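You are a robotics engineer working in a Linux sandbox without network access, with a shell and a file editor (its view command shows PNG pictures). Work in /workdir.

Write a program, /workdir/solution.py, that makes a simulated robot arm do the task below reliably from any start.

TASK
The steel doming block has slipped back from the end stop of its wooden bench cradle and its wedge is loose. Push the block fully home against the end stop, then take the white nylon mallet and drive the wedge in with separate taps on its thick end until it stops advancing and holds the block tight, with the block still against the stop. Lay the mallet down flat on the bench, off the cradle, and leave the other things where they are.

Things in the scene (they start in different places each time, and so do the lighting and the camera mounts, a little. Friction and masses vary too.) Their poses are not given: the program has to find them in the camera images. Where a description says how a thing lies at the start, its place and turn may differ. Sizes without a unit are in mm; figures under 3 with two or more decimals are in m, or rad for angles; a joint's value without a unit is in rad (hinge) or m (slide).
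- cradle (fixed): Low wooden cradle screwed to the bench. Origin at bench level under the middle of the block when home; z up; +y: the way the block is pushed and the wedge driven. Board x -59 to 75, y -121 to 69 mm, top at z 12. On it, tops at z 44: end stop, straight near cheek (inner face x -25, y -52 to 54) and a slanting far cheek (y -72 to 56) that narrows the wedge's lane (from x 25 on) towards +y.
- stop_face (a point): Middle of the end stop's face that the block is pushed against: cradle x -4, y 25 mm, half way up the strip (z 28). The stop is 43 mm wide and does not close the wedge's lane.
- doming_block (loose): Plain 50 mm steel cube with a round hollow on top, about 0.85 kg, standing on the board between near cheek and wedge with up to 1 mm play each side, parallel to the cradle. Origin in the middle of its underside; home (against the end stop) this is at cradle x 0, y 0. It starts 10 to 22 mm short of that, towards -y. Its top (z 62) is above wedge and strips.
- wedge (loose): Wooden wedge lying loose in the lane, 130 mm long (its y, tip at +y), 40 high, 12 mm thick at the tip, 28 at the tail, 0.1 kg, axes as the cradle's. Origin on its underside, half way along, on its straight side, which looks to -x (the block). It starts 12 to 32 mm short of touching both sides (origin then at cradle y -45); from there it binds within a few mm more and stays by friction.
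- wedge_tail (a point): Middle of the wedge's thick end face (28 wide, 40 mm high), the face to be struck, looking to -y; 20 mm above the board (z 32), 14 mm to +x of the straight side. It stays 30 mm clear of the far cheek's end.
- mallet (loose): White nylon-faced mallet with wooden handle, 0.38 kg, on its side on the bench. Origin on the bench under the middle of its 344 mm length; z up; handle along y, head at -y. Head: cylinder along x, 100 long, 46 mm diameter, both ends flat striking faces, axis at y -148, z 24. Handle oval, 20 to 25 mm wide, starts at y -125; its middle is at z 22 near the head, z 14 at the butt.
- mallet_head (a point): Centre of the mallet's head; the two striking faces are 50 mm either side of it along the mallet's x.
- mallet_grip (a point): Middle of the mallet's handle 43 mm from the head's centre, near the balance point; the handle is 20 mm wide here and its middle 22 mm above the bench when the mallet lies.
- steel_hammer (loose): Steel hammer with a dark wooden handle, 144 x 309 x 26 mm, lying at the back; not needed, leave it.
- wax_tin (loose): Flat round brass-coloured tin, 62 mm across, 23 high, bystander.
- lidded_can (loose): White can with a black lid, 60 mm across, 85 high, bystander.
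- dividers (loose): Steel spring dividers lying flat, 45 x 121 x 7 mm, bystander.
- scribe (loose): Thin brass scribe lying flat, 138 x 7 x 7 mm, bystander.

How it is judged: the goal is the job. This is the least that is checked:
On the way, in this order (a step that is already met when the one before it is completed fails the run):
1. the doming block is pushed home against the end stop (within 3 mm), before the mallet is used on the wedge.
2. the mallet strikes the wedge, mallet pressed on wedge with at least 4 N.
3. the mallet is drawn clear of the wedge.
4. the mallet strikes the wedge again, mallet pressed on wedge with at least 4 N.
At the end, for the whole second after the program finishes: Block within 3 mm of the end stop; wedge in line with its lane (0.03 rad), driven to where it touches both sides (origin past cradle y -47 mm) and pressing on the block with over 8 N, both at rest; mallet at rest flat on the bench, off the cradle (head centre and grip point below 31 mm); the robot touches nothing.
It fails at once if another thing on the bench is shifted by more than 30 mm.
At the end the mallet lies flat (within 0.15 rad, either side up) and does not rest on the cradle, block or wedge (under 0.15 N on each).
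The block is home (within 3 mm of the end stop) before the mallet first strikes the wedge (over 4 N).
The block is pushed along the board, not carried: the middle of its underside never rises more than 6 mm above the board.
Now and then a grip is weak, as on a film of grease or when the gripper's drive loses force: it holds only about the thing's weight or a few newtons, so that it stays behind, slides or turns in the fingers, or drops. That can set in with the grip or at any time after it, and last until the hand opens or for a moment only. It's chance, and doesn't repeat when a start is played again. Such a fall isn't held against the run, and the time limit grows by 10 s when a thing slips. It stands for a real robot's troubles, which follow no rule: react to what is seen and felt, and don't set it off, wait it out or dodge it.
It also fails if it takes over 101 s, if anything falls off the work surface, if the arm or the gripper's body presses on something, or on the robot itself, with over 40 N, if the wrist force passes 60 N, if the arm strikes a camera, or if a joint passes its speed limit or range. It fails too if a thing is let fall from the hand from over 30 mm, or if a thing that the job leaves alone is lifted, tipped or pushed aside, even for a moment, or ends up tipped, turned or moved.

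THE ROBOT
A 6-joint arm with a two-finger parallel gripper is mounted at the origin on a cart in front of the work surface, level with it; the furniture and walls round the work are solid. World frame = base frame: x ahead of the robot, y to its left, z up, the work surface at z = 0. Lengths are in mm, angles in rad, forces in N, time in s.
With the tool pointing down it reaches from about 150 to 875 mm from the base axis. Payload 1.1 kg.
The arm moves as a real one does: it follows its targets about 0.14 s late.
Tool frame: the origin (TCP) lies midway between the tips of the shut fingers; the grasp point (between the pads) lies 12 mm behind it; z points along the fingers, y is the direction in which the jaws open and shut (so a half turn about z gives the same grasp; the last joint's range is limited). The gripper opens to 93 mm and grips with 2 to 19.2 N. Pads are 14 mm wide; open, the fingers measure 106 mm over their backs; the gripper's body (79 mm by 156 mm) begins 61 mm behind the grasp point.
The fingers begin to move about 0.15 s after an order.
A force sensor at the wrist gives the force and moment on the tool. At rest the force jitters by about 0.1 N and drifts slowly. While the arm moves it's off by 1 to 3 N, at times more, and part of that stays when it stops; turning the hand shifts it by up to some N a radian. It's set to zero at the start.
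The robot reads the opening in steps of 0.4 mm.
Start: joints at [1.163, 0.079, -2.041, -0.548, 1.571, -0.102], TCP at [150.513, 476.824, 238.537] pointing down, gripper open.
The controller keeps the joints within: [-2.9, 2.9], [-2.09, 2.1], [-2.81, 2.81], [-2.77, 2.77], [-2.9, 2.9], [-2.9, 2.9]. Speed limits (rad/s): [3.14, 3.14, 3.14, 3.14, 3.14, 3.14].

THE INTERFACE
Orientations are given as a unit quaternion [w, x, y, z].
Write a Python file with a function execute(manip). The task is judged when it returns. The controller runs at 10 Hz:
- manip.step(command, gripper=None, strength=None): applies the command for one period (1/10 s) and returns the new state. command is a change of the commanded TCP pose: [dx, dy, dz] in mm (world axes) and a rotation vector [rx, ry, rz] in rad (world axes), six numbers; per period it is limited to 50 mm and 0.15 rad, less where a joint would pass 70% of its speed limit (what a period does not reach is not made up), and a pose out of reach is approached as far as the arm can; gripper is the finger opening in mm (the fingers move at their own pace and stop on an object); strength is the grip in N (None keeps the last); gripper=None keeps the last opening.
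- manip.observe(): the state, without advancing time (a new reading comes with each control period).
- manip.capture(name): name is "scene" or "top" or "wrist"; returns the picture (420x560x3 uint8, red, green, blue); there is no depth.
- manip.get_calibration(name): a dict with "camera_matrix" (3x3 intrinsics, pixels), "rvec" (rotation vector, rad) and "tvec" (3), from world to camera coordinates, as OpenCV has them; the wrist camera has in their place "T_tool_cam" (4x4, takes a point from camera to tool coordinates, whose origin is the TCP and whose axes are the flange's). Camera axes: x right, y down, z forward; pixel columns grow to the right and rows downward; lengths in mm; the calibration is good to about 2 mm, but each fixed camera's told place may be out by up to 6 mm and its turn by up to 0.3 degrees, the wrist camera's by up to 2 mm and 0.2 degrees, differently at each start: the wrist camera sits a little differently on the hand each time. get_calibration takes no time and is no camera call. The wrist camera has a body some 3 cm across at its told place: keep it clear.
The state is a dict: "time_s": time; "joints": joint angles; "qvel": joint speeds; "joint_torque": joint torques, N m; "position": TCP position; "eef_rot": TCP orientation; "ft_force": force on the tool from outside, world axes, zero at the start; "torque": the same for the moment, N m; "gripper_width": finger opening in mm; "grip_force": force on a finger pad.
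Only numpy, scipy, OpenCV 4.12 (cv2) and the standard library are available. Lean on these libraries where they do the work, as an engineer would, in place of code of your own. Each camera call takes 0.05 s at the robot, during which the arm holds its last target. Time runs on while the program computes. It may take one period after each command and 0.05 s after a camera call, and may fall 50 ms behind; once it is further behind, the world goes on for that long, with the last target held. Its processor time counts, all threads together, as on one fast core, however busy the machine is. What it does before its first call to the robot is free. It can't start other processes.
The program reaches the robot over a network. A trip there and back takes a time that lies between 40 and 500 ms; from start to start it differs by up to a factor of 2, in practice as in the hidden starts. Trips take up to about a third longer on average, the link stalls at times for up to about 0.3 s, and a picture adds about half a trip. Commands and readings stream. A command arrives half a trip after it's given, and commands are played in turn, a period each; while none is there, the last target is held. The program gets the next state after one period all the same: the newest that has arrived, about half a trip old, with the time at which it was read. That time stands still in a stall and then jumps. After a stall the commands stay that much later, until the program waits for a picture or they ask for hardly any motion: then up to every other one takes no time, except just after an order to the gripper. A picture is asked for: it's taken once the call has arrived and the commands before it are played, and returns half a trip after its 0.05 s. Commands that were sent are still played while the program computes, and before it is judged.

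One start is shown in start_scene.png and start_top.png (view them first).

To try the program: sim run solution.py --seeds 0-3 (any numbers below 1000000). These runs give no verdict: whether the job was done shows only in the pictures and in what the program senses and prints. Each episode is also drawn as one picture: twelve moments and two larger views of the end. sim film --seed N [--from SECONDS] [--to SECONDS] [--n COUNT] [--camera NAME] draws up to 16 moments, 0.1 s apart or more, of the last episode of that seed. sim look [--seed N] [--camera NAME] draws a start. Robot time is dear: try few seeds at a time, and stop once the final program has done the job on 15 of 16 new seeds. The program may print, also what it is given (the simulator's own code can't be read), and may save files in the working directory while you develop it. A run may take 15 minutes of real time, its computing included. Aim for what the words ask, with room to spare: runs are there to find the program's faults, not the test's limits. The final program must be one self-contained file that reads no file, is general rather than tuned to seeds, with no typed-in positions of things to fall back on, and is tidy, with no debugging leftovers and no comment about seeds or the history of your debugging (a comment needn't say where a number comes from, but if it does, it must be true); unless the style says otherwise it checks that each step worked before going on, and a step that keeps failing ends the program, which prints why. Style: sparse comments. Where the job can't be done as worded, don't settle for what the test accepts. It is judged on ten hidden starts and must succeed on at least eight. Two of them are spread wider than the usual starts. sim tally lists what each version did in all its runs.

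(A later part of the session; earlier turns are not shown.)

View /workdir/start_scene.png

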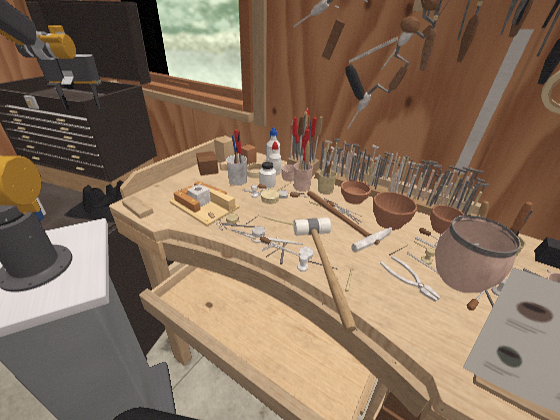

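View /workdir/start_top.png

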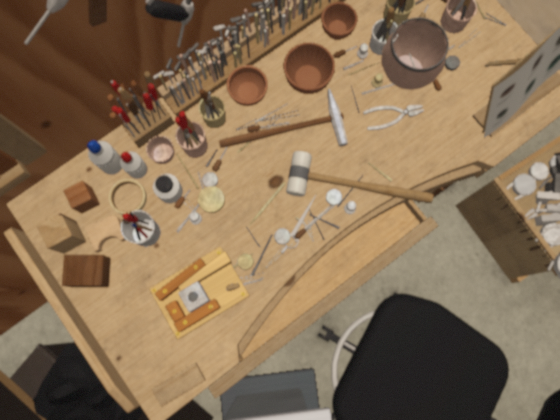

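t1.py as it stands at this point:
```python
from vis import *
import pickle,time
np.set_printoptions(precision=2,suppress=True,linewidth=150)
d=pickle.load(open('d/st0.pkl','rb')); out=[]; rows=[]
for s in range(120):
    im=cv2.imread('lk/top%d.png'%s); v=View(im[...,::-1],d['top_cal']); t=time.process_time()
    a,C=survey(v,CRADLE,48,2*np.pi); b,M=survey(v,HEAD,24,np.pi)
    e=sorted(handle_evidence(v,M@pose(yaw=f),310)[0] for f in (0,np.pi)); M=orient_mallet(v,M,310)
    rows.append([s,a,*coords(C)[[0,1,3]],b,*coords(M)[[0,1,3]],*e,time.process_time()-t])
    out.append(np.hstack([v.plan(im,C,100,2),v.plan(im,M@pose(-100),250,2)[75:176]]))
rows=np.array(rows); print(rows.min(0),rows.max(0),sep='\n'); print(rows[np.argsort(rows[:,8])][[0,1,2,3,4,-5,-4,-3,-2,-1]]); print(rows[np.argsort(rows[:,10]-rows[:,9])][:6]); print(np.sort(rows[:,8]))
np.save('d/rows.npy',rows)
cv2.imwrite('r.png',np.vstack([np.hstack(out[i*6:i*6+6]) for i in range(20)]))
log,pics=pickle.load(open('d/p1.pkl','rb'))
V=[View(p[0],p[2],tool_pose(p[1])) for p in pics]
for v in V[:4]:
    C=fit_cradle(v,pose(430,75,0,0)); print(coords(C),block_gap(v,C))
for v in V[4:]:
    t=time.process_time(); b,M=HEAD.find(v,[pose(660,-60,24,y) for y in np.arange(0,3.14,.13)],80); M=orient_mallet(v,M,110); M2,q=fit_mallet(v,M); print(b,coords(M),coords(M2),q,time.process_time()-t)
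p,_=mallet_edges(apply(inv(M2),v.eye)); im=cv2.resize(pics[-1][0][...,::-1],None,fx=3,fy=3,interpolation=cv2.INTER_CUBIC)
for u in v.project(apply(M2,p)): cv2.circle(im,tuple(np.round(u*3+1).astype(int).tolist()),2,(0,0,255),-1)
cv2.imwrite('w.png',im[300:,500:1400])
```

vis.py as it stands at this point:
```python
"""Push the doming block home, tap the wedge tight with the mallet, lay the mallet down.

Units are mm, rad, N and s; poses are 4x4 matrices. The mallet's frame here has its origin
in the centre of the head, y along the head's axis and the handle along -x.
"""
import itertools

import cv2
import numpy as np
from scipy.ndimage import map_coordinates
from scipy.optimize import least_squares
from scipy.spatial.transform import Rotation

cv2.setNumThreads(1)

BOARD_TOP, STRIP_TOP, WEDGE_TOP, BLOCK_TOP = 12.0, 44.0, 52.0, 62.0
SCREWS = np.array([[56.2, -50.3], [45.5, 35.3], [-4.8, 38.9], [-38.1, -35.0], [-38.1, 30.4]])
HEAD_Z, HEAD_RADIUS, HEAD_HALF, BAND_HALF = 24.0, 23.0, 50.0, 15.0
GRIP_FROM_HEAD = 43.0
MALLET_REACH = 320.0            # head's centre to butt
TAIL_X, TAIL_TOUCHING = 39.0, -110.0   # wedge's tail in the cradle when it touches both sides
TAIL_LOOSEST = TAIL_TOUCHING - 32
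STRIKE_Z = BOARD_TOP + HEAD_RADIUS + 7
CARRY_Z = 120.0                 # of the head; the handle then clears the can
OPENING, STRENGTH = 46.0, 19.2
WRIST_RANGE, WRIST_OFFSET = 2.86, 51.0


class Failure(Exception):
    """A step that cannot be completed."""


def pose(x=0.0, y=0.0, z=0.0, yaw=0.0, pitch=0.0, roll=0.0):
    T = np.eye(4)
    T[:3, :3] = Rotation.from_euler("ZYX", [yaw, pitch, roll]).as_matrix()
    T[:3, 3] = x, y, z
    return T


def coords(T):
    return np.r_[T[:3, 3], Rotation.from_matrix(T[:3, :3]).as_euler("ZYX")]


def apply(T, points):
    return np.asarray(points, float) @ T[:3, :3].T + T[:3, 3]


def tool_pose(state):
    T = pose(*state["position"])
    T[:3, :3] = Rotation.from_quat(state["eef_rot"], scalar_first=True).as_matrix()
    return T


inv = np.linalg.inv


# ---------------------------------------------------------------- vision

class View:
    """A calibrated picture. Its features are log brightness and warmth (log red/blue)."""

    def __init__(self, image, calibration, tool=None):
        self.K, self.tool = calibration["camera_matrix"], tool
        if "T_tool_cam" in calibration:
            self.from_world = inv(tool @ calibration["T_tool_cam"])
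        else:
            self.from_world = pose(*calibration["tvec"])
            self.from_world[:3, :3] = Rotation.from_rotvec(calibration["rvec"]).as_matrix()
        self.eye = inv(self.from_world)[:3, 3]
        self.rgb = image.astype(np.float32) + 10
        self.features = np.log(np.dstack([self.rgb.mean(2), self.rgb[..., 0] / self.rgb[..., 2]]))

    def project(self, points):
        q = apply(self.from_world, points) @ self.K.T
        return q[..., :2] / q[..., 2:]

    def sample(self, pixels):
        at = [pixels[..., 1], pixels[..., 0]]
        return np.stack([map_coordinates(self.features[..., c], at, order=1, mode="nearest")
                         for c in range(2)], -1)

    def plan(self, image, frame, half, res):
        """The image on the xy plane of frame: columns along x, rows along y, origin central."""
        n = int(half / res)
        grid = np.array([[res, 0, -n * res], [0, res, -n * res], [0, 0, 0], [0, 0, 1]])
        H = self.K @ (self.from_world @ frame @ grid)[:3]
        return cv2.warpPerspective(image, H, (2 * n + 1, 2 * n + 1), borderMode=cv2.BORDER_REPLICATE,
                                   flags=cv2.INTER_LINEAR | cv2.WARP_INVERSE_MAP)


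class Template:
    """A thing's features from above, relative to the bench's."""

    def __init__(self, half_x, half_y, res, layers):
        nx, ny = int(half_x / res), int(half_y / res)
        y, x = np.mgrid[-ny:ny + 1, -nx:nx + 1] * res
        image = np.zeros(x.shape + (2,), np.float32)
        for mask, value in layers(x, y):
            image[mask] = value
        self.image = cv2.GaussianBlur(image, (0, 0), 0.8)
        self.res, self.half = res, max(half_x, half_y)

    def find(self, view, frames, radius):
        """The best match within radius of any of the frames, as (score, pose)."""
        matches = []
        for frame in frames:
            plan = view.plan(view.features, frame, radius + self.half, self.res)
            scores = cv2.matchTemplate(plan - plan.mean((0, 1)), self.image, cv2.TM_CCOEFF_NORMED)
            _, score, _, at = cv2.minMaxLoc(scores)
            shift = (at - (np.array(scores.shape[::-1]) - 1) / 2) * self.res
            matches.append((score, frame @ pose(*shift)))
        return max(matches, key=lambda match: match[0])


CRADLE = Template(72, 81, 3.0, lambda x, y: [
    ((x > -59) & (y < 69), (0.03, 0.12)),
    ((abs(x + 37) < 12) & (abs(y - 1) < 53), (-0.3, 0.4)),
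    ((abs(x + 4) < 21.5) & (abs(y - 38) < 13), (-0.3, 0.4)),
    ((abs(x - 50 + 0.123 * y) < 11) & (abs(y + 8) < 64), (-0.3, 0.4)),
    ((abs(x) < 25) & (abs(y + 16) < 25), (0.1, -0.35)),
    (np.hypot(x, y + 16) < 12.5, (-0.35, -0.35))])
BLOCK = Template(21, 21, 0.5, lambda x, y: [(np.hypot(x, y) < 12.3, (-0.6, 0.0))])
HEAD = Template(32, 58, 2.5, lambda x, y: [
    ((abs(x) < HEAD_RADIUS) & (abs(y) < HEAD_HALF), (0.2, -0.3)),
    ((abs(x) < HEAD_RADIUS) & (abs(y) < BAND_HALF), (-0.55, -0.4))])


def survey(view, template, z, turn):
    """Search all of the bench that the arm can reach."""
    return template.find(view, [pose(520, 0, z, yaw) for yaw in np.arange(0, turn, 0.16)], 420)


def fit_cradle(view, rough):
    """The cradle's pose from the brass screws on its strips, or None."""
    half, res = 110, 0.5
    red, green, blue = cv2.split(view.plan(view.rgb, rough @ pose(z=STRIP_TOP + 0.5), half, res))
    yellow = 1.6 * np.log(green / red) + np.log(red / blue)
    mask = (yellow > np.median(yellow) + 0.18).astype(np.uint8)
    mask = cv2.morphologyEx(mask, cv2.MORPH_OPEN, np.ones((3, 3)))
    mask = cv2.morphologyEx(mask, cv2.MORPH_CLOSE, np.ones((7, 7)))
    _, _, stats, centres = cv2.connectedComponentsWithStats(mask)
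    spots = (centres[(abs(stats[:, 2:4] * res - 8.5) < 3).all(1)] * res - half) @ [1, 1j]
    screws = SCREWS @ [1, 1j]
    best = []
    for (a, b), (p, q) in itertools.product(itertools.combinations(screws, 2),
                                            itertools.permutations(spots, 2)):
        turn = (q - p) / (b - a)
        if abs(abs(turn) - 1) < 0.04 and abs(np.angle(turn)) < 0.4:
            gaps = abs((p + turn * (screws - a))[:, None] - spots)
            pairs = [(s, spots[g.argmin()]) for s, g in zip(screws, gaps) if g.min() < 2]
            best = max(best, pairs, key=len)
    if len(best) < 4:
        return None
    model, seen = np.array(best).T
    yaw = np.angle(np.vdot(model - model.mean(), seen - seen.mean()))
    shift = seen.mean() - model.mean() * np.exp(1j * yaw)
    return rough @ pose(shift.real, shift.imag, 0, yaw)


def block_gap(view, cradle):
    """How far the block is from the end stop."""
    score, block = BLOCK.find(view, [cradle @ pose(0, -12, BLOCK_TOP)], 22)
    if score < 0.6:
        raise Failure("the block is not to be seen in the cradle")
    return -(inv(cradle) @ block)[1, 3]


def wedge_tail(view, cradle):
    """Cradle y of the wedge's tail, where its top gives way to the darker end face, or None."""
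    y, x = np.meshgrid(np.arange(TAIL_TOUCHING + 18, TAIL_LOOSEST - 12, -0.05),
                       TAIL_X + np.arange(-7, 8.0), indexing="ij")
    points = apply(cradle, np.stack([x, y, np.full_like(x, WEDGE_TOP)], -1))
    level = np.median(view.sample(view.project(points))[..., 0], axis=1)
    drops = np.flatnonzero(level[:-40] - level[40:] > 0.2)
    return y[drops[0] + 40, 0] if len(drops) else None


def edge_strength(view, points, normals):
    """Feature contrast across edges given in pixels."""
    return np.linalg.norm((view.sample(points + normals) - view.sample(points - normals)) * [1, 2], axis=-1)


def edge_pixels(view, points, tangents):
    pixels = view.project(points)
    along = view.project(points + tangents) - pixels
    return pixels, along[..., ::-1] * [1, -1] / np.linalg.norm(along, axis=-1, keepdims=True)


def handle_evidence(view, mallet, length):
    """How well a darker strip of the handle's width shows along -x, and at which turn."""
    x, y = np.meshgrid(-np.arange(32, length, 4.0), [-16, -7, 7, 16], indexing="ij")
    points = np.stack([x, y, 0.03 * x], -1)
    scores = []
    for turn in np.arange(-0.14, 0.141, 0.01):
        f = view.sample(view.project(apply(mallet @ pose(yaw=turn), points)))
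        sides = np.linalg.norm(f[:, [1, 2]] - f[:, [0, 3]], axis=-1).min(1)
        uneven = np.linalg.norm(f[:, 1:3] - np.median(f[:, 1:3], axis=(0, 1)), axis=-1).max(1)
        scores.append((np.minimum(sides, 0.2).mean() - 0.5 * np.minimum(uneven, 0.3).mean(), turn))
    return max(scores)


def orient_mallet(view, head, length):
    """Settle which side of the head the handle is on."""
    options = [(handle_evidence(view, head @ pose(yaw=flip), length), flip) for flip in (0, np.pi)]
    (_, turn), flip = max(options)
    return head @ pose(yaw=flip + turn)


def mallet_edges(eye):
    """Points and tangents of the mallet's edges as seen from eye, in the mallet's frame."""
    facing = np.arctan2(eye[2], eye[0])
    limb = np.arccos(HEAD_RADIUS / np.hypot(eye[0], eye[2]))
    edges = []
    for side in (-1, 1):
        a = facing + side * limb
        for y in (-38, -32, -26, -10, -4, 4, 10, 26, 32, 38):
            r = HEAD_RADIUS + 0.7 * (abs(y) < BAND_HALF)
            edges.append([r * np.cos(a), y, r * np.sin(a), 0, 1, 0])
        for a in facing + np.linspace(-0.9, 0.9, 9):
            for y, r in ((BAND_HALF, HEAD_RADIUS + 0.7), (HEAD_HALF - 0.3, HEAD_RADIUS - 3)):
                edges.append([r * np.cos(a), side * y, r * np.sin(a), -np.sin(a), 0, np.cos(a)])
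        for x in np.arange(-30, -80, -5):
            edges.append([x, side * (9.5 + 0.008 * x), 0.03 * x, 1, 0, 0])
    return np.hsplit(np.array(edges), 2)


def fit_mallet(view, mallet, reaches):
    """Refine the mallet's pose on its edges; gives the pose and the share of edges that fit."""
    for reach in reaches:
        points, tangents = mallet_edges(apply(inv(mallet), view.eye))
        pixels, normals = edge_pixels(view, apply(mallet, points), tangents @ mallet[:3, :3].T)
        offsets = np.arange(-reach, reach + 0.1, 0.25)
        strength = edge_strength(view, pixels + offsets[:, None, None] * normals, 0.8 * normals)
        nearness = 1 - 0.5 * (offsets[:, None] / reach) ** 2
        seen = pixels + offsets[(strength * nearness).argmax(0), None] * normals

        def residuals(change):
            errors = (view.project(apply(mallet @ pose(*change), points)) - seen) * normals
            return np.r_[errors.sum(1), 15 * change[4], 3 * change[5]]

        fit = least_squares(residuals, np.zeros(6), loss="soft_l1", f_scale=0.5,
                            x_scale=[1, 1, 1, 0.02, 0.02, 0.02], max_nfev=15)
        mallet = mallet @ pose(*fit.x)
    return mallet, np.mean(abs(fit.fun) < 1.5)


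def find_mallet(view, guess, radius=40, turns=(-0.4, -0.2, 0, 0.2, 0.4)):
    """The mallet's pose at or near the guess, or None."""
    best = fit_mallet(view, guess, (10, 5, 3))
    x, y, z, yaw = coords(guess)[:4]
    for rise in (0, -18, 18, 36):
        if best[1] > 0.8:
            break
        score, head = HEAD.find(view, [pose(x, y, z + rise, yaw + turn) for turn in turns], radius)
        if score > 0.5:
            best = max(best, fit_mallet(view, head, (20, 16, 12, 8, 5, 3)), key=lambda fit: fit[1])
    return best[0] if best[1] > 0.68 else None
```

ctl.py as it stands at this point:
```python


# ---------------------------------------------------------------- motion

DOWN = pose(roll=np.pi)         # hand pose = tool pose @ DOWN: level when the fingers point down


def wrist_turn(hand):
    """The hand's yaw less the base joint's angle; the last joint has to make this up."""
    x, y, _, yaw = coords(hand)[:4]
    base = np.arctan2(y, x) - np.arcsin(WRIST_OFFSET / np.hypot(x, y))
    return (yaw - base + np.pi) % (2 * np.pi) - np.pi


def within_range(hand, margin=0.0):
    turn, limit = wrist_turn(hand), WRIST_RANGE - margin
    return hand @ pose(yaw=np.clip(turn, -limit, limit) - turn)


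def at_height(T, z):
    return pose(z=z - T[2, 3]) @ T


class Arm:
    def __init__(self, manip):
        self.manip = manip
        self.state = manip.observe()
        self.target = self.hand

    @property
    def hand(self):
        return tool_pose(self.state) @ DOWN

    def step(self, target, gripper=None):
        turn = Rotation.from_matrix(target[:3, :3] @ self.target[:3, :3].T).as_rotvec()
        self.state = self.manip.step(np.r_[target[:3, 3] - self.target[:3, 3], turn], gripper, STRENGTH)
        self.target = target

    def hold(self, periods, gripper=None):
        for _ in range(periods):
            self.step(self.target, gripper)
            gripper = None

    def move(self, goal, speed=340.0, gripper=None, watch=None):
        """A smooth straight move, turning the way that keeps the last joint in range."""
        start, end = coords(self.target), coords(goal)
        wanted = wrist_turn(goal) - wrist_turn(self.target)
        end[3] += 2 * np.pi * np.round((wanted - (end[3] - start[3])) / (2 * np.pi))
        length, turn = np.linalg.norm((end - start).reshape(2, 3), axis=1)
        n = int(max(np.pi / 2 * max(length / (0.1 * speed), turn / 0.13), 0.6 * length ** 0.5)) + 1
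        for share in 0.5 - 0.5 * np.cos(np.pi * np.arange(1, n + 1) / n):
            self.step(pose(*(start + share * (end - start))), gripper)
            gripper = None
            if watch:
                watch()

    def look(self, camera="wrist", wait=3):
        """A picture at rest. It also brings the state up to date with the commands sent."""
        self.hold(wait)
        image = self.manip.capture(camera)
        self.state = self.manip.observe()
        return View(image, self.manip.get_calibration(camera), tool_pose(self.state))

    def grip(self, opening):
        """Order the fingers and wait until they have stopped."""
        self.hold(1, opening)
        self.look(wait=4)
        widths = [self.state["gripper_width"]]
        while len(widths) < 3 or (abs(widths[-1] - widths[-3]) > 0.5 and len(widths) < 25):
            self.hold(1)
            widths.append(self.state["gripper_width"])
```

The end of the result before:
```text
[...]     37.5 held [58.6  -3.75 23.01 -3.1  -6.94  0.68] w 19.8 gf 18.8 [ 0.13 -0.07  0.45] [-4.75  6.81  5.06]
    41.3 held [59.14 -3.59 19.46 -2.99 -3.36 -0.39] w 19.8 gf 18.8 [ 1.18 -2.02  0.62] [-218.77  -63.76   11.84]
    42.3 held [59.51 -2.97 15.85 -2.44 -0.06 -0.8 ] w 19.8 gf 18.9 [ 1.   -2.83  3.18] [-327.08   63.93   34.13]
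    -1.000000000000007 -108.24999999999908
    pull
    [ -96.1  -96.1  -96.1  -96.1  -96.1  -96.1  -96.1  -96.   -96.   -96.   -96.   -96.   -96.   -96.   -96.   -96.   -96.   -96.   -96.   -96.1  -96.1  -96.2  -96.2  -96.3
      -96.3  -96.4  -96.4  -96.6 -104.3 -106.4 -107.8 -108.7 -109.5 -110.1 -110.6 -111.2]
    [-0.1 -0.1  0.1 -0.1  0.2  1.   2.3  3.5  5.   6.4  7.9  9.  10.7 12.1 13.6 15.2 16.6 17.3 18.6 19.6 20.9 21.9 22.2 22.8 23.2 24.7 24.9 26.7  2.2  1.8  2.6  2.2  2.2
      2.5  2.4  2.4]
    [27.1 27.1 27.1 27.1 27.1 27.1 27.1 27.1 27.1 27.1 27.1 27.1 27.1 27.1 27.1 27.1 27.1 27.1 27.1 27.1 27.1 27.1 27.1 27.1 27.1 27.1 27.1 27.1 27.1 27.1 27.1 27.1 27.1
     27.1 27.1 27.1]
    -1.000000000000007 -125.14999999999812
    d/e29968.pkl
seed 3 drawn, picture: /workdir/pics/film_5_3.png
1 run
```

```bash
cd /workdir; (for s in $(seq 120 259); do p=$(sim look --seed $s --camera top | awk '{print $2}'); mv $p lk/top$s.png; done); cat > t4.py <<'E'
exec(open('vis.py').read()+open('ctl.py').read())
import pickle
from multiprocessing import Pool
np.set_printoptions(precision=2,suppress=True,linewidth=170)
d=pickle.load(open('d/st0.pkl','rb'))
CAN=Template(36,36,3.,lambda x,y:[(np.hypot(x,y)<30,(.1,-.3)),(np.hypot(x,y)<21,(-1.,-.35))])
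TIN=Template(42,42,3.,lambda x,y:[(np.hypot(x,y)<31,(.1,0))])
def f(s):
    im=cv2.imread('lk/top%d.png'%s); v=View(im[...,::-1],d['top_cal'])
    a,C=survey(v,CRADLE,48,2*np.pi); a,C=CRADLE.find(v,[C@pose(yaw=y) for y in np.arange(-.1,.11,.025)],10); b,M=survey(v,HEAD,24,np.pi); M=orient_mallet(v,M,310)
    c,K=CAN.find(v,[pose(660,50,85)],170)
    v.features=np.dstack([np.log(v.rgb[...,1]/v.rgb[...,0])+.25*v.features[...,1],.3*v.features[...,1]]); t,T=TIN.find(v,[pose(640,0,23)],230)
    return [s,a,b,c,t,*(inv(C)@K)[:2,3],*(inv(C)@T)[:2,3],*(inv(M)@K)[:2,3],*(inv(M)@T)[:2,3],wrist_turn(M@pose(-70)),*(inv(C)@M)[:2,3],*coords(C)[[0,1,3]]]
r=np.array(Pool(4).map(f,range(260))); np.save('d/r2.npy',r); print(r.min(0),r.max(0),sep='\n')
print('wrist',r[abs(r[:,13])>2.8][:,[0,13]])
im=np.full((900,1600,3),255,'u1')
P=lambda x,y:(int(250-y),int(450-x)); Q=lambda x,y:(int(1200-y),int(450-x))
cv2.rectangle(im,P(-59,-121),P(75,69),0); cv2.rectangle(im,P(21,-108),P(67,-272),(255,0,0)); cv2.rectangle(im,P(21,-146),P(-280,-234),(255,0,0))
cv2.rectangle(im,Q(-23,-50),Q(23,50),0); cv2.rectangle(im,Q(-23,-10),Q(-320,10),0); cv2.rectangle(im,Q(-30,-78),Q(-110,78),(255,0,0))
for x in r:
    for F,i,c in ((P,5,(0,0,255)),(P,7,(0,160,0)),(Q,9,(0,0,255)),(Q,11,(0,160,0))):
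        cv2.circle(im,F(*x[i:i+2]),30,c); cv2.putText(im,str(int(x[0])),F(*x[i:i+2]),0,.35,0)
cv2.imwrite('r.png',im)
E
python3 t4.py
```

View /workdir/r.png

```text
[   0.      0.81    0.77    0.81    0.5   124.14 -269.23  -28.92 -309.45 -529.97 -374.94 -513.54 -342.6    -3.07 -110.09 -646.49  368.7    47.57   -0.07]
[259.     0.95   0.92   0.91   0.96 306.51  78.71 294.29  76.22 323.3  377.46 332.73 388.59   3.04 281.24  46.99 567.58 260.1    0.53]
wrist [[  1.     2.88]
 [ 36.     2.83]
 [ 75.    -3.07]
 [ 80.     2.87]
 [100.     2.87]
 [115.     2.95]
 [156.     2.84]
 [162.     2.85]
 [180.     3.04]
 [190.     2.84]]
```

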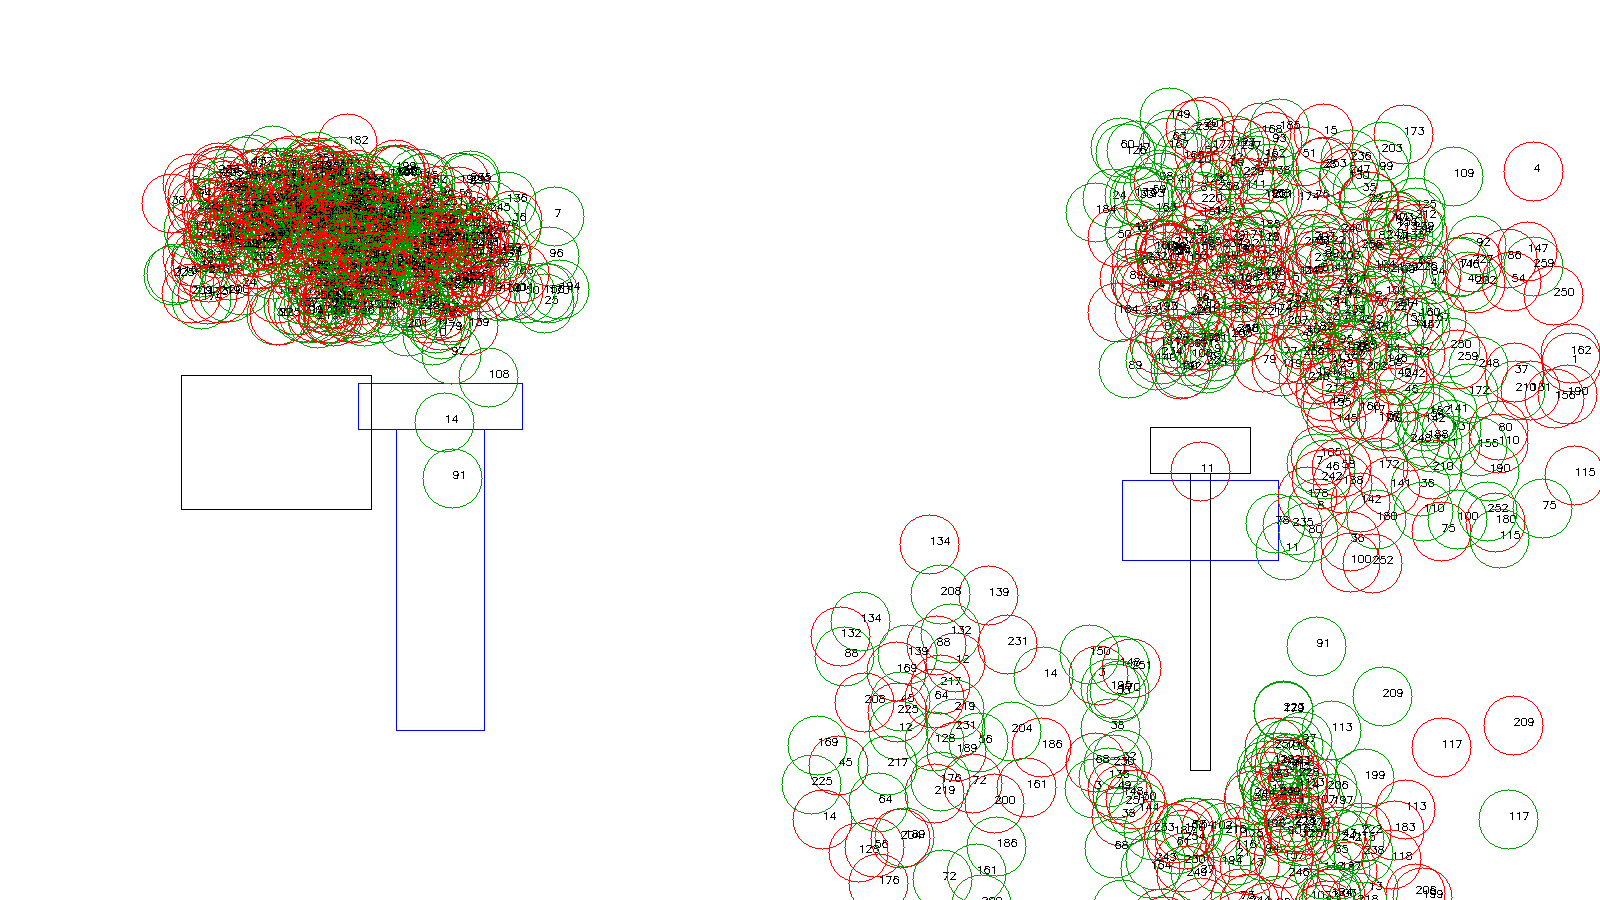

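```bash
cd /workdir; python3 - <<'E'
s=open('vis.py').read()
a=s.index("BOARD_TOP, STRIP_TOP"); b=s.index("def pose(")
s=s[:a]+'''# Cradle frame
STRIP_TOP, WEDGE_TOP, BLOCK_TOP = 44.0, 52.0, 62.0
SCREWS = np.array([[56.2, -50.3], [45.5, 35.3], [-4.8, 38.9], [-38.1, -35.0], [-38.1, 30.4]])
TAIL_X, TAIL_TOUCHING, TAIL_LOOSEST = 39.0, -110.0, -142.0
HOME_GAP = 1.5

# Mallet
HEAD_Z, HEAD_RADIUS, HEAD_HALF, BAND_HALF = 24.0, 23.0, 50.0, 15.0
GRIP = np.array([-68.0, 0.0, -3.0])

# Heights of the head's centre: striking, striking above the tin, and carrying above the can
STRIKE_Z, HIGH_STRIKE_Z, CARRY_Z = 42.0, 52.0, 118.0
HANDLE_RAISE = 0.12
BACKSWING, FOLLOW_THROUGH = 26.0, 9.0

# Robot
OPENING, STRENGTH, HELD_WIDTH = 46.0, 19.2, (14.0, 30.0)
WRIST_RANGE, WRIST_OFFSET = 2.85, 51.0


class Failure(Exception):
    """A step that cannot be completed."""


class Slip(Exception):
    """The mallet is not where it should be and has to be taken again."""


'''+s[b:]
s=s.replace('''self.rgb[..., 0] / self.rgb[..., 2]]))
''','''self.rgb[..., 0] / self.rgb[..., 2]]))

    @property
    def hues(self):
        """Features that set brass off from wood."""
        warmth = self.features[..., 1]
        return np.dstack([np.log(self.rgb[..., 1] / self.rgb[..., 0]) + 0.25 * warmth, 0.3 * warmth])
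''')
s=s.replace("def find(self, view, frames, radius):","def find(self, view, frames, radius, features=None):").replace('''        matches = []
''','''        features = view.features if features is None else features
        matches = []
''').replace("view.plan(view.features, frame, radius","view.plan(features, frame, radius")
s=s.replace("HEAD = Template(","TIN = Template(42, 42, 3.0, lambda x, y: [(np.hypot(x, y) < 31, (0.1, 0.0))])\nHEAD = Template(")
s=s.replace("def find_mallet(view, guess, radius=40, turns=(-0.4, -0.2, 0, 0.2, 0.4)):","def track_mallet(view, guess):").replace("""        score, head = HEAD.find(view, [pose(x, y, z + rise, yaw + turn) for turn in turns], radius)
""","""        frames = [pose(x, y, z + rise, yaw + turn) for turn in np.linspace(-0.45, 0.45, 7)]
        score, head = HEAD.find(view, frames, 40)
""")
s+='''

def search_mallet(view, around, radius):
    """The pose of a mallet lying any way round within radius of a place, or None."""
    frames = [pose(*around[:2, 3], HEAD_Z + 6, yaw) for yaw in np.arange(0, np.pi, 0.16)]
    score, head = HEAD.find(view, frames, radius)
    head = track_mallet(view, orient_mallet(view, head, 120)) if score > 0.45 else None
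    return None if head is None else track_mallet(view, orient_mallet(view, head, 120))


def clutter(view, mallet, turn):
    """The share of the bench that is not bare where the handle would lie after a turn."""
    x, y = np.mgrid[-350:-100:3, -27:28:3]
    points = apply(pose(yaw=turn), np.c_[x.ravel(), y.ravel(), np.full(x.size, -14)])
    features = view.sample(view.project(apply(mallet, points[abs(points[:, 1]) > 20])))
    return np.mean(np.linalg.norm(features - np.median(features, axis=0), axis=1) > 0.1)
'''
c=open('ctl.py').read()
c=c.replace('''def within_range(hand, margin=0.0):
    turn, limit = wrist_turn(hand), WRIST_RANGE - margin
    return hand @ pose(yaw=np.clip(turn, -limit, limit) - turn)
''','''def within_range(hand):
    turn = wrist_turn(hand)
    return pose(*(coords(hand) + [0, 0, 0, np.clip(turn, -WRIST_RANGE, WRIST_RANGE) - turn, 0, 0]))
''').replace('''class Arm:
''','''def grasp_for(mallet):
    x, y, z = apply(mallet, GRIP)
    return pose(x, y, max(z - 12, 9), coords(mallet)[3])


class Arm:
''')
c=c.replace('''        self.look(wait=4)
        widths = [self.state["gripper_width"]]
        while len(widths) < 3 or (abs(widths[-1] - widths[-3]) > 0.5 and len(widths) < 25):
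            self.hold(1)
            widths.append(self.state["gripper_width"])
''','''        for _ in range(4):
            before = self.state["gripper_width"]
            self.look(wait=4)
            width = self.state["gripper_width"]
            if min(abs(width - before), abs(width - opening)) < 1 or self.state["grip_force"] > 15 > opening:
                break

    def force(self):
        """The force on the tool once the arm is at rest."""
        self.look()
        return self.state["ft_force"]
''')
job='''

# ---------------------------------------------------------------- the job

class Job:
    def __init__(self, manip):
        self.arm = Arm(manip)
        self.top = None
        self.cradle = None
        self.mallet = None          # its last known pose
        self.in_hand = None         # its pose in the hand, while held
        self.as_taken = None        # its pose in the hand when it was gripped
        self.resting_place = None
        self.strike_z = STRIKE_Z

    def say(self, text):
        print(f"{self.arm.state['time_s']:5.1f} s  {text}")

    def run(self):
        self.survey_bench()
        self.push_block(self.locate_cradle())
        driven = False
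        for _ in range(5):
            try:
                self.take_mallet()
                if not driven:
                    self.drive_wedge()
                    driven = True
                self.lay_mallet()
                self.check_mallet()
                return self.check_cradle()
            except Slip as slip:
                self.say(f"{slip}; taking it again")
                self.let_go()
        raise Failure("the mallet keeps slipping")

    def survey_bench(self):
        self.top = self.arm.look("top", wait=0)
        # The open fingers start astride a corner of the tool chest.
        self.arm.move(self.arm.target @ pose(-80, 0, 30))
        cradle_score, cradle = survey(self.top, CRADLE, STRIP_TOP + 4, 2 * np.pi)
        mallet_score, head = survey(self.top, HEAD, HEAD_Z, np.pi)
        if min(cradle_score, mallet_score) < 0.5:
            raise Failure("the top camera does not show both cradle and mallet")
        self.cradle = at_height(cradle, 0)
        self.mallet = orient_mallet(self.top, head, 310)

    def locate_cradle(self):
        for x, y, z in ((-20, -50, 140), (-45, -25, 120), (-30, -20, 170)):
            self.arm.move(self.cradle @ pose(x, y, z), gripper=0)
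            view = self.arm.look()
            cradle = fit_cradle(view, self.cradle)
            if cradle is not None:
                self.cradle = cradle
                lane = [cradle @ pose(TAIL_X + 5, y, 23) for y in (-170, -260)]
                if TIN.find(self.top, lane, 52, self.top.hues)[0] > 0.72:
                    self.strike_z = HIGH_STRIKE_Z
                    self.say("the tin lies behind the wedge; the mallet will swing above it")
                return view
        raise Failure("the wrist camera does not find the cradle")

    def inspect_cradle(self):
        self.arm.move(self.cradle @ pose(-20, -150, 160), gripper=OPENING)
        return self.arm.look()

    def push_block(self, view):
        def fingers(y, z=30):
            return self.cradle @ pose(0, y, z, roll=0.2)    # leaning back, so that the tips push

        arm, gap = self.arm, block_gap(view, self.cradle)
        for wanted in (7, 12, 17):
            arm.move(fingers(-44 - gap, 80), gripper=0)
            arm.move(fingers(-44 - gap))
            free = arm.force()
            for y in np.arange(-27.5, -20, 1.2):
                arm.move(fingers(y), speed=40)
                if (free - arm.force()) @ self.cradle[:3, 1] > wanted:
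                    break
            arm.move(fingers(-42))
            arm.move(fingers(-50, 80))
            gap = block_gap(self.inspect_cradle(), self.cradle)
            if gap <= HOME_GAP:
                return self.say(f"block home, gap {gap:.1f} mm")
        raise Failure(f"the block stays {gap:.1f} mm short of the stop")

    def look_for_mallet(self, height, radius):
        self.arm.move(within_range(at_height(grasp_for(self.mallet), height)), gripper=OPENING)
        return search_mallet(self.arm.look(), self.mallet, radius)

    def locate_mallet(self):
        """Look from above the mallet until it is seen where it was expected."""
        for _ in range(4):
            seen = self.look_for_mallet(130, 110)
            if seen is not None:
                off = coords(inv(self.mallet) @ seen)
                if np.hypot(*off[:2]) < 40 and abs(off[3]) < 0.4:
                    self.mallet = seen
                    return
            else:
                seen = self.look_for_mallet(270, 200)
            if seen is None:
                self.arm.move(pose(280, 200, 270, 0.5))     # out of the top camera's way
                self.top = self.arm.look("top")
                seen = orient_mallet(self.top, survey(self.top, HEAD, HEAD_Z, np.pi)[1], 310)
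            self.mallet = seen
        raise Failure("the mallet is not to be found")

    def feel_mallet(self):
        self.mallet = self.arm.hand @ self.in_hand
        if not HELD_WIDTH[0] < self.arm.state["gripper_width"] < HELD_WIDTH[1]:
            self.in_hand = None
            raise Slip("the mallet is not between the fingers")

    def see_mallet(self):
        """Update the mallet's pose in the hand; gives the picture and whether the mallet showed."""
        view = self.arm.look()
        self.feel_mallet()
        seen = track_mallet(view, self.mallet)
        if seen is not None:
            self.mallet, self.in_hand = seen, inv(self.arm.hand) @ seen
        return view, seen is not None

    def check_grip(self):
        view, seen = self.see_mallet()
        slide = abs(apply(self.in_hand, GRIP) - apply(self.as_taken, GRIP))
        turn = abs(coords(inv(self.as_taken) @ self.in_hand)[3:])
        if not seen or any(slide > [12, 6, 7]) or any(turn > [0.2, 0.25, 0.25]):
            raise Slip("the mallet has moved in the fingers")
        return view

    def hand_for(self, mallet):
        """The hand pose that gives the held mallet a pose, as far as the hand may lean."""
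        yaw, pitch, roll = coords(mallet @ inv(self.in_hand))[3:]
        hand = pose(0, 0, 0, yaw, np.clip(pitch, -0.4, 0.45), np.clip(roll, -0.3, 0.3))
        hand[:3, 3] = mallet[:3, 3] - hand[:3, :3] @ self.in_hand[:3, 3]
        hand[2, 3] = max(hand[2, 3], 4)
        return within_range(hand)

    def carry(self, mallet, speed=280.0):
        self.arm.move(self.hand_for(mallet), speed, watch=self.feel_mallet)

    def carry_over(self, place):
        """Up, and across above everything on the bench."""
        if np.linalg.norm((place - self.mallet)[:2, 3]) > 30 or abs(coords(inv(place) @ self.mallet)[3]) > 0.2:
            for x, y, _, yaw, _, _ in (coords(self.mallet), coords(place)):
                self.carry(pose(x, y, CARRY_Z, yaw, HANDLE_RAISE))

    def close_on_handle(self, grasp):
        self.arm.move(pose(z=60) @ grasp)
        self.arm.move(grasp, speed=160)
        self.arm.hold(1)
        self.arm.grip(0)
        self.in_hand = self.as_taken = inv(self.arm.hand) @ self.mallet
        self.feel_mallet()

    def release(self):
        self.arm.grip(OPENING)
        self.in_hand = None
        self.arm.move(at_height(self.arm.target, 130))

    def take_mallet(self):
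        self.locate_mallet()
        if abs(wrist_turn(grasp_for(self.mallet))) > WRIST_RANGE + 0.05:
            self.turn_mallet()
            self.locate_mallet()
        if self.resting_place is None:
            self.resting_place = pose(*coords(self.mallet)[:4])
        grasp = within_range(grasp_for(self.mallet))
        self.close_on_handle(grasp)
        self.arm.move(pose(z=20) @ grasp)
        self.check_grip()
        self.say("mallet in hand")

    def turn_mallet(self):
        """Bring the mallet into the last joint's range, holding it the other way round."""
        start, grasp = self.mallet, grasp_for(self.mallet)
        now, limit = wrist_turn(grasp) % (2 * np.pi), WRIST_RANGE - 0.04
        turn = min(limit - now, 2 * np.pi - limit - now,
                   key=lambda turn: clutter(self.top, start, turn) + 0.05 * abs(turn))
        self.say(f"turning the mallet by {turn:.2f} rad to reach it")
        grasp = grasp @ pose(yaw=np.pi)
        pivot = pose(*start[:3, 3])
        turned = pivot @ pose(yaw=turn) @ inv(pivot) @ grasp
        self.arm.move(at_height(grasp, 130))
        self.close_on_handle(grasp)
        for hand in (pose(z=28) @ grasp, pose(z=28) @ turned, turned):
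            self.arm.move(hand, speed=60, watch=self.feel_mallet)
        self.arm.hold(2)
        self.mallet = turned @ self.in_hand
        self.release()

    def tap(self, tail):
        """One stroke at the wedge's tail and back; gives the peak force felt."""
        arm = self.arm
        self.carry(self.aim(tail - BACKSWING))
        free, peak = arm.state["ft_force"], 0.0
        for share in (0.45, 1, 1, 0.5, 0, 0, 0, 0):
            arm.step(self.hand_for(self.aim(tail - BACKSWING + share * (BACKSWING + FOLLOW_THROUGH))))
            peak = max(peak, (free - arm.state["ft_force"]) @ self.cradle[:3, 1])
        return peak

    def aim(self, face_y):
        # A little off centre, so that the blow lands nearer the grip and twists it less.
        return self.cradle @ pose(TAIL_X + 5, face_y - HEAD_HALF, self.strike_z, pitch=HANDLE_RAISE)

    def measure_wedge(self):
        for _ in range(3):
            tail = wedge_tail(self.check_grip(), self.cradle)
            if tail is not None:
                return tail
        raise Failure("the wedge's tail is not to be seen")

    def drive_wedge(self):
        """Tap until three firm blows in a row have not moved the wedge."""
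        ready = self.aim(TAIL_LOOSEST - 18)
        self.carry_over(ready)
        self.check_grip()
        self.carry(ready, speed=160)
        tail, idle = self.measure_wedge(), 0
        for _ in range(18):
            force = self.tap(tail)
            before, tail = tail, self.measure_wedge()
            self.say(f"tap of {force:.0f} N moved the wedge {tail - before:.1f} mm")
            if tail - before > 0.3:
                idle = 0
            elif force > 8:
                idle += 1
            if idle >= 3 and tail > TAIL_TOUCHING - 1.5:
                return self.say(f"wedge tight, {tail - TAIL_TOUCHING:.1f} mm past touching")
        raise Failure("the wedge does not come tight")

    def lay_mallet(self):
        """Put the mallet back where it lay, a place known to be clear."""
        place = self.resting_place
        self.carry_over(place)
        self.see_mallet()
        self.carry(pose(z=18) @ place, speed=160)
        self.see_mallet()
        hanging = self.arm.state["ft_force"][2]
        for depth in np.arange(0.5, 12, 1.5):
            self.carry(pose(z=-depth) @ place, speed=50)
            if self.arm.force()[2] - hanging > 2.5:
                break
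        self.release()

    def let_go(self):
        if self.in_hand is not None:
            try:
                return self.lay_mallet()
            except Slip as slip:
                self.say(slip)
        self.release()

    def check_mallet(self):
        self.locate_mallet()
        x, y, z, _, pitch, roll = coords(inv(self.resting_place) @ self.mallet)
        if np.hypot(x, y) > 25 or z > 4 or max(abs(pitch), abs(roll)) > 0.12:
            raise Slip("the mallet does not lie flat in its place")
        self.say(f"mallet lies flat, {np.hypot(x, y):.0f} mm from where it was taken")

    def check_cradle(self):
        view = self.inspect_cradle()
        gap, tail = block_gap(view, self.cradle), wedge_tail(view, self.cradle)
        if gap > HOME_GAP or tail is None or tail < TAIL_TOUCHING - 2:
            raise Failure("block and wedge are not both home at the last look")
        self.say(f"done: block gap {gap:.1f} mm, wedge {tail - TAIL_TOUCHING:.1f} mm past touching")


def execute(manip):
    try:
        Job(manip).run()
    except Failure as failure:
        print(f"Stopped: {failure}")
'''
open('solution.py','w').write(s+c+job)
E
cat > t5.py <<'E'
from solution import *
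import pickle
d=pickle.load(open('d/st0.pkl','rb')); r=np.load('d/r2.npy'); o=[]
for x in r:
    v=View(cv2.imread('lk/top%d.png'%x[0])[...,::-1],d['top_cal']); C=pose(x[16],x[17],0,x[18])
    o.append((round(TIN.find(v,[C@pose(44,y,23) for y in (-170,-260)],52,v.hues)[0],2),int(x[0])))
print(sorted(o)[::-1][:20])
E
python3 t5.py
cat >> dev.py <<'E'
_see=Job.see_mallet
def see(self,*a,**k):
    r=_see(self,*a,**k); s=self.arm.state
    print('        held',r[1],coords(self.in_hand)*[1,1,1,57,57,57],'w %.1f gf %.1f z %.1f'%(s['gripper_width'],s['grip_force'],self.mallet[2,3])); return r
Job.see_mallet=see
E
cat > pull.py <<'E'
_cc=Job.check_cradle
def cc(self):
    _cc(self); a=self.arm; C=self.cradle
    W=lambda y,z:C@pose(38.3,y,z,np.pi/2)
    a.move(W(-96,90),gripper=50); a.move(W(-96,24),100); a.grip(0); f0=a.force(); L=[]
    for i in range(36):
        a.step(W(-96-.5*i,24)); L.append(((a.state['ft_force']-f0)@C[:3,:3])[1])
        if L[-1]>30: break
    print('PULL-OUT %.1f N, last %.1f'%(max(L),L[-1])); a.grip(50)
Job.check_cradle=cc
E
cat solution.py dev.py pull.py > probe.py; sim run probe.py --seeds 4-5;  sim run probe.py --seeds 14
```

```text
[(0.95, 97), (0.86, 108), (0.82, 14), (0.55, 171), (0.52, 71), (0.51, 245), (0.5, 129), (0.5, 121), (0.5, 25), (0.49, 230), (0.49, 221), (0.49, 203), (0.49, 193), (0.49, 68), (0.49, 67), (0.48, 234), (0.48, 194), (0.48, 183), (0.48, 164), (0.48, 162)]
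seed 4: ran (57.08 s, 1.1 s of it while the program computed)
  peaks (forces smoothed over 0.04 s; joint_speed as a share of its limit): {'wrist_N': 41.65, 'joint_speed': 0.48}
  printed:
     11.2 s  block home, gap 0.5 mm
            held True [68.3  -0.06 13.6   0.19  0.23 -1.14] w 19.8 gf 19.2 z 42.5
     17.8 s  mallet in hand
            held True [68.24  0.   13.7   0.31 -0.3  -0.81] w 19.8 gf 19.2 z 118.4
            held True [68.23 -0.04 13.64  0.18 -0.05 -0.99] w 19.8 gf 19.2 z 42.8
            held True [68.29 -0.02 13.49  0.2   0.15 -0.92] w 19.8 gf 19.2 z 42.2
     24.8 s  tap of 2 N moved the wedge 8.7 mm
            held True [68.24 -0.03 13.54  0.15  0.07 -1.02] w 19.8 gf 19.2 z 42.4
     26.6 s  tap of 1 N moved the wedge 8.6 mm
            held True [68.28 -0.03 13.55  0.24 -0.36 -0.95] w 19.8 gf 19.2 z 42.3
     28.4 s  tap of 1 N moved the wedge 7.5 mm
            held True [68.59 -2.07 14.08 -1.68  0.32 -1.07] w 19.8 gf 19.1 z 42.8
     30.2 s  tap of 9 N moved the wedge -0.0 mm
            held True [68.76 -3.02 13.81 -2.45  0.46 -1.28] w 19.8 gf 19.0 z 42.0
     31.9 s  tap of 9 N moved the wedge 0.1 mm
            held True [68.76 -3.46 13.48 -2.76  0.15 -1.45] w 20.2 gf 18.9 z 42.0
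     33.6 s  tap of 11 N moved the wedge 0.1 mm
     33.6 s  wedge tight, 1.1 mm past touching
            held True [68.82 -3.58 13.45 -2.68 -0.26 -1.54] w 20.2 gf 18.9 z 118.4
            held True [68.81 -3.5  13.52 -2.77  0.07 -1.55] w 20.2 gf 18.9 z 41.3
     43.0 s  mallet lies flat, 1 mm from where it was taken
     46.2 s  done: block gap 0.0 mm, wedge 1.8 mm past touching
    PULL-OUT 22.8 N, last 2.6
    d/e61061.pkl
seed 5: ran (61.61 s, 1.18 s of it while the program computed)
  peaks (forces smoothed over 0.04 s; joint_speed as a share of its limit): {'wrist_N': 37.95, 'joint_speed': 0.51}
  printed:
     11.0 s  block home, gap -0.0 mm
     16.7 s  the mallet is not between the fingers; taking it again
            held True [68.15 -0.55 14.06  0.22 -0.41 -0.96] w 19.8 gf 19.2 z 43.6
     22.6 s  mallet in hand
            held True [68.13 -0.66 13.76  0.09 -0.25 -1.25] w 19.8 gf 19.2 z 118.0
            held True [68.08 -0.62 13.87 -0.15  1.16 -1.16] w 19.8 gf 19.2 z 42.8
            held True [68.13 -0.65 13.77 -0.05  0.54 -1.19] w 19.8 gf 19.2 z 42.2
     29.0 s  tap of 2 N moved the wedge 8.6 mm
            held True [68.15 -0.65 13.73 -0.01  0.41 -1.21] w 19.8 gf 19.2 z 42.3
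     30.8 s  tap of 1 N moved the wedge 8.5 mm
            held True [68.19 -0.65 13.72  0.09  0.14 -1.17] w 19.8 gf 19.2 z 42.3
     32.6 s  tap of 1 N moved the wedge 8.6 mm
            held True [68.32 -1.38 14.38 -0.78  0.29 -1.17] w 19.8 gf 19.2 z 43.0
     34.4 s  tap of 7 N moved the wedge 2.2 mm
            held True [68.57 -3.05 14.24 -2.23  0.43 -1.4 ] w 19.8 gf 19.1 z 42.1
     36.1 s  tap of 10 N moved the wedge 0.1 mm
            held True [68.67 -3.8  13.86 -2.71  0.37 -1.51] w 19.8 gf 19.0 z 41.9
     37.8 s  tap of 11 N moved the wedge 0.1 mm
            held True [68.79 -4.43 13.74 -3.2   0.08 -1.65] w 20.2 gf 18.9 z 42.2
     39.5 s  tap of 11 N moved the wedge 0.1 mm
     39.5 s  wedge tight, 1.8 mm past touching
            held True [68.8  -4.45 14.09 -3.41  0.57 -1.57] w 20.2 gf 18.9 z 118.7
            held True [68.75 -4.42 14.13 -3.25 -0.12 -1.49] w 20.2 gf 18.8 z 41.9
     48.2 s  mallet lies flat, 2 mm from where it was taken
     50.7 s  done: block gap -0.5 mm, wedge 2.1 mm past touching
    PULL-OUT 24.4 N, last 3.7
    d/e42442.pkl
seed 4 drawn, picture: /workdir/pics/film_7_4.png
seed 5 drawn, picture: /workdir/pics/film_7_5.png
2 run
seed 14: ran (47.47 s, 1.06 s of it while the program computed)
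  peaks (forces smoothed over 0.04 s; joint_speed as a share of its limit): {'wrist_N': 44.28, 'joint_speed': 0.38}
  printed:
      4.9 s  the tin lies behind the wedge; the mallet will swing above it
     10.5 s  block home, gap -0.5 mm
            held True [67.7  -0.49 12.37  0.27 -0.09 -0.75] w 19.8 gf 19.2 z 44.6
     15.6 s  mallet in hand
            held True [67.63 -0.55 12.51  0.11 -0.26 -1.04] w 19.8 gf 19.2 z 118.4
            held True [67.61 -0.53 12.59  0.15 -0.27 -0.88] w 19.8 gf 19.2 z 52.9
            held True [67.64 -0.51 12.52  0.19 -0.24 -0.8 ] w 19.8 gf 19.2 z 52.3
     21.2 s  tap of 2 N moved the wedge 9.4 mm
            held True [67.66 -0.51 12.53  0.19 -0.36 -0.81] w 19.8 gf 19.2 z 52.4
     22.9 s  tap of 1 N moved the wedge 8.1 mm
            held True [67.99 -2.61 12.76 -1.55 -0.71 -1.08] w 19.8 gf 19.1 z 52.5
     24.5 s  tap of 12 N moved the wedge -0.1 mm
            held True [68.05 -3.19 12.61 -2.05 -0.68 -1.24] w 19.8 gf 19.0 z 52.2
     25.9 s  tap of 11 N moved the wedge 0.0 mm
            held True [68.12 -3.57 12.38 -2.47  0.03 -1.38] w 19.8 gf 19.0 z 52.1
     27.5 s  tap of 12 N moved the wedge 0.0 mm
     27.5 s  wedge tight, 1.6 mm past touching
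            held True [68.25 -3.53 12.59 -2.13 -1.25 -1.28] w 19.8 gf 19.0 z 118.7
            held True [68.11 -3.55 12.57 -2.54  0.28 -1.31] w 19.8 gf 19.0 z 43.2
     35.1 s  mallet lies flat, 2 mm from where it was taken
     37.3 s  done: block gap -1.0 mm, wedge 1.6 mm past touching
    PULL-OUT 24.7 N, last -0.8
    d/e26538.pkl
seed 14 drawn, picture: /workdir/pics/film_8_14.png
1 run
```

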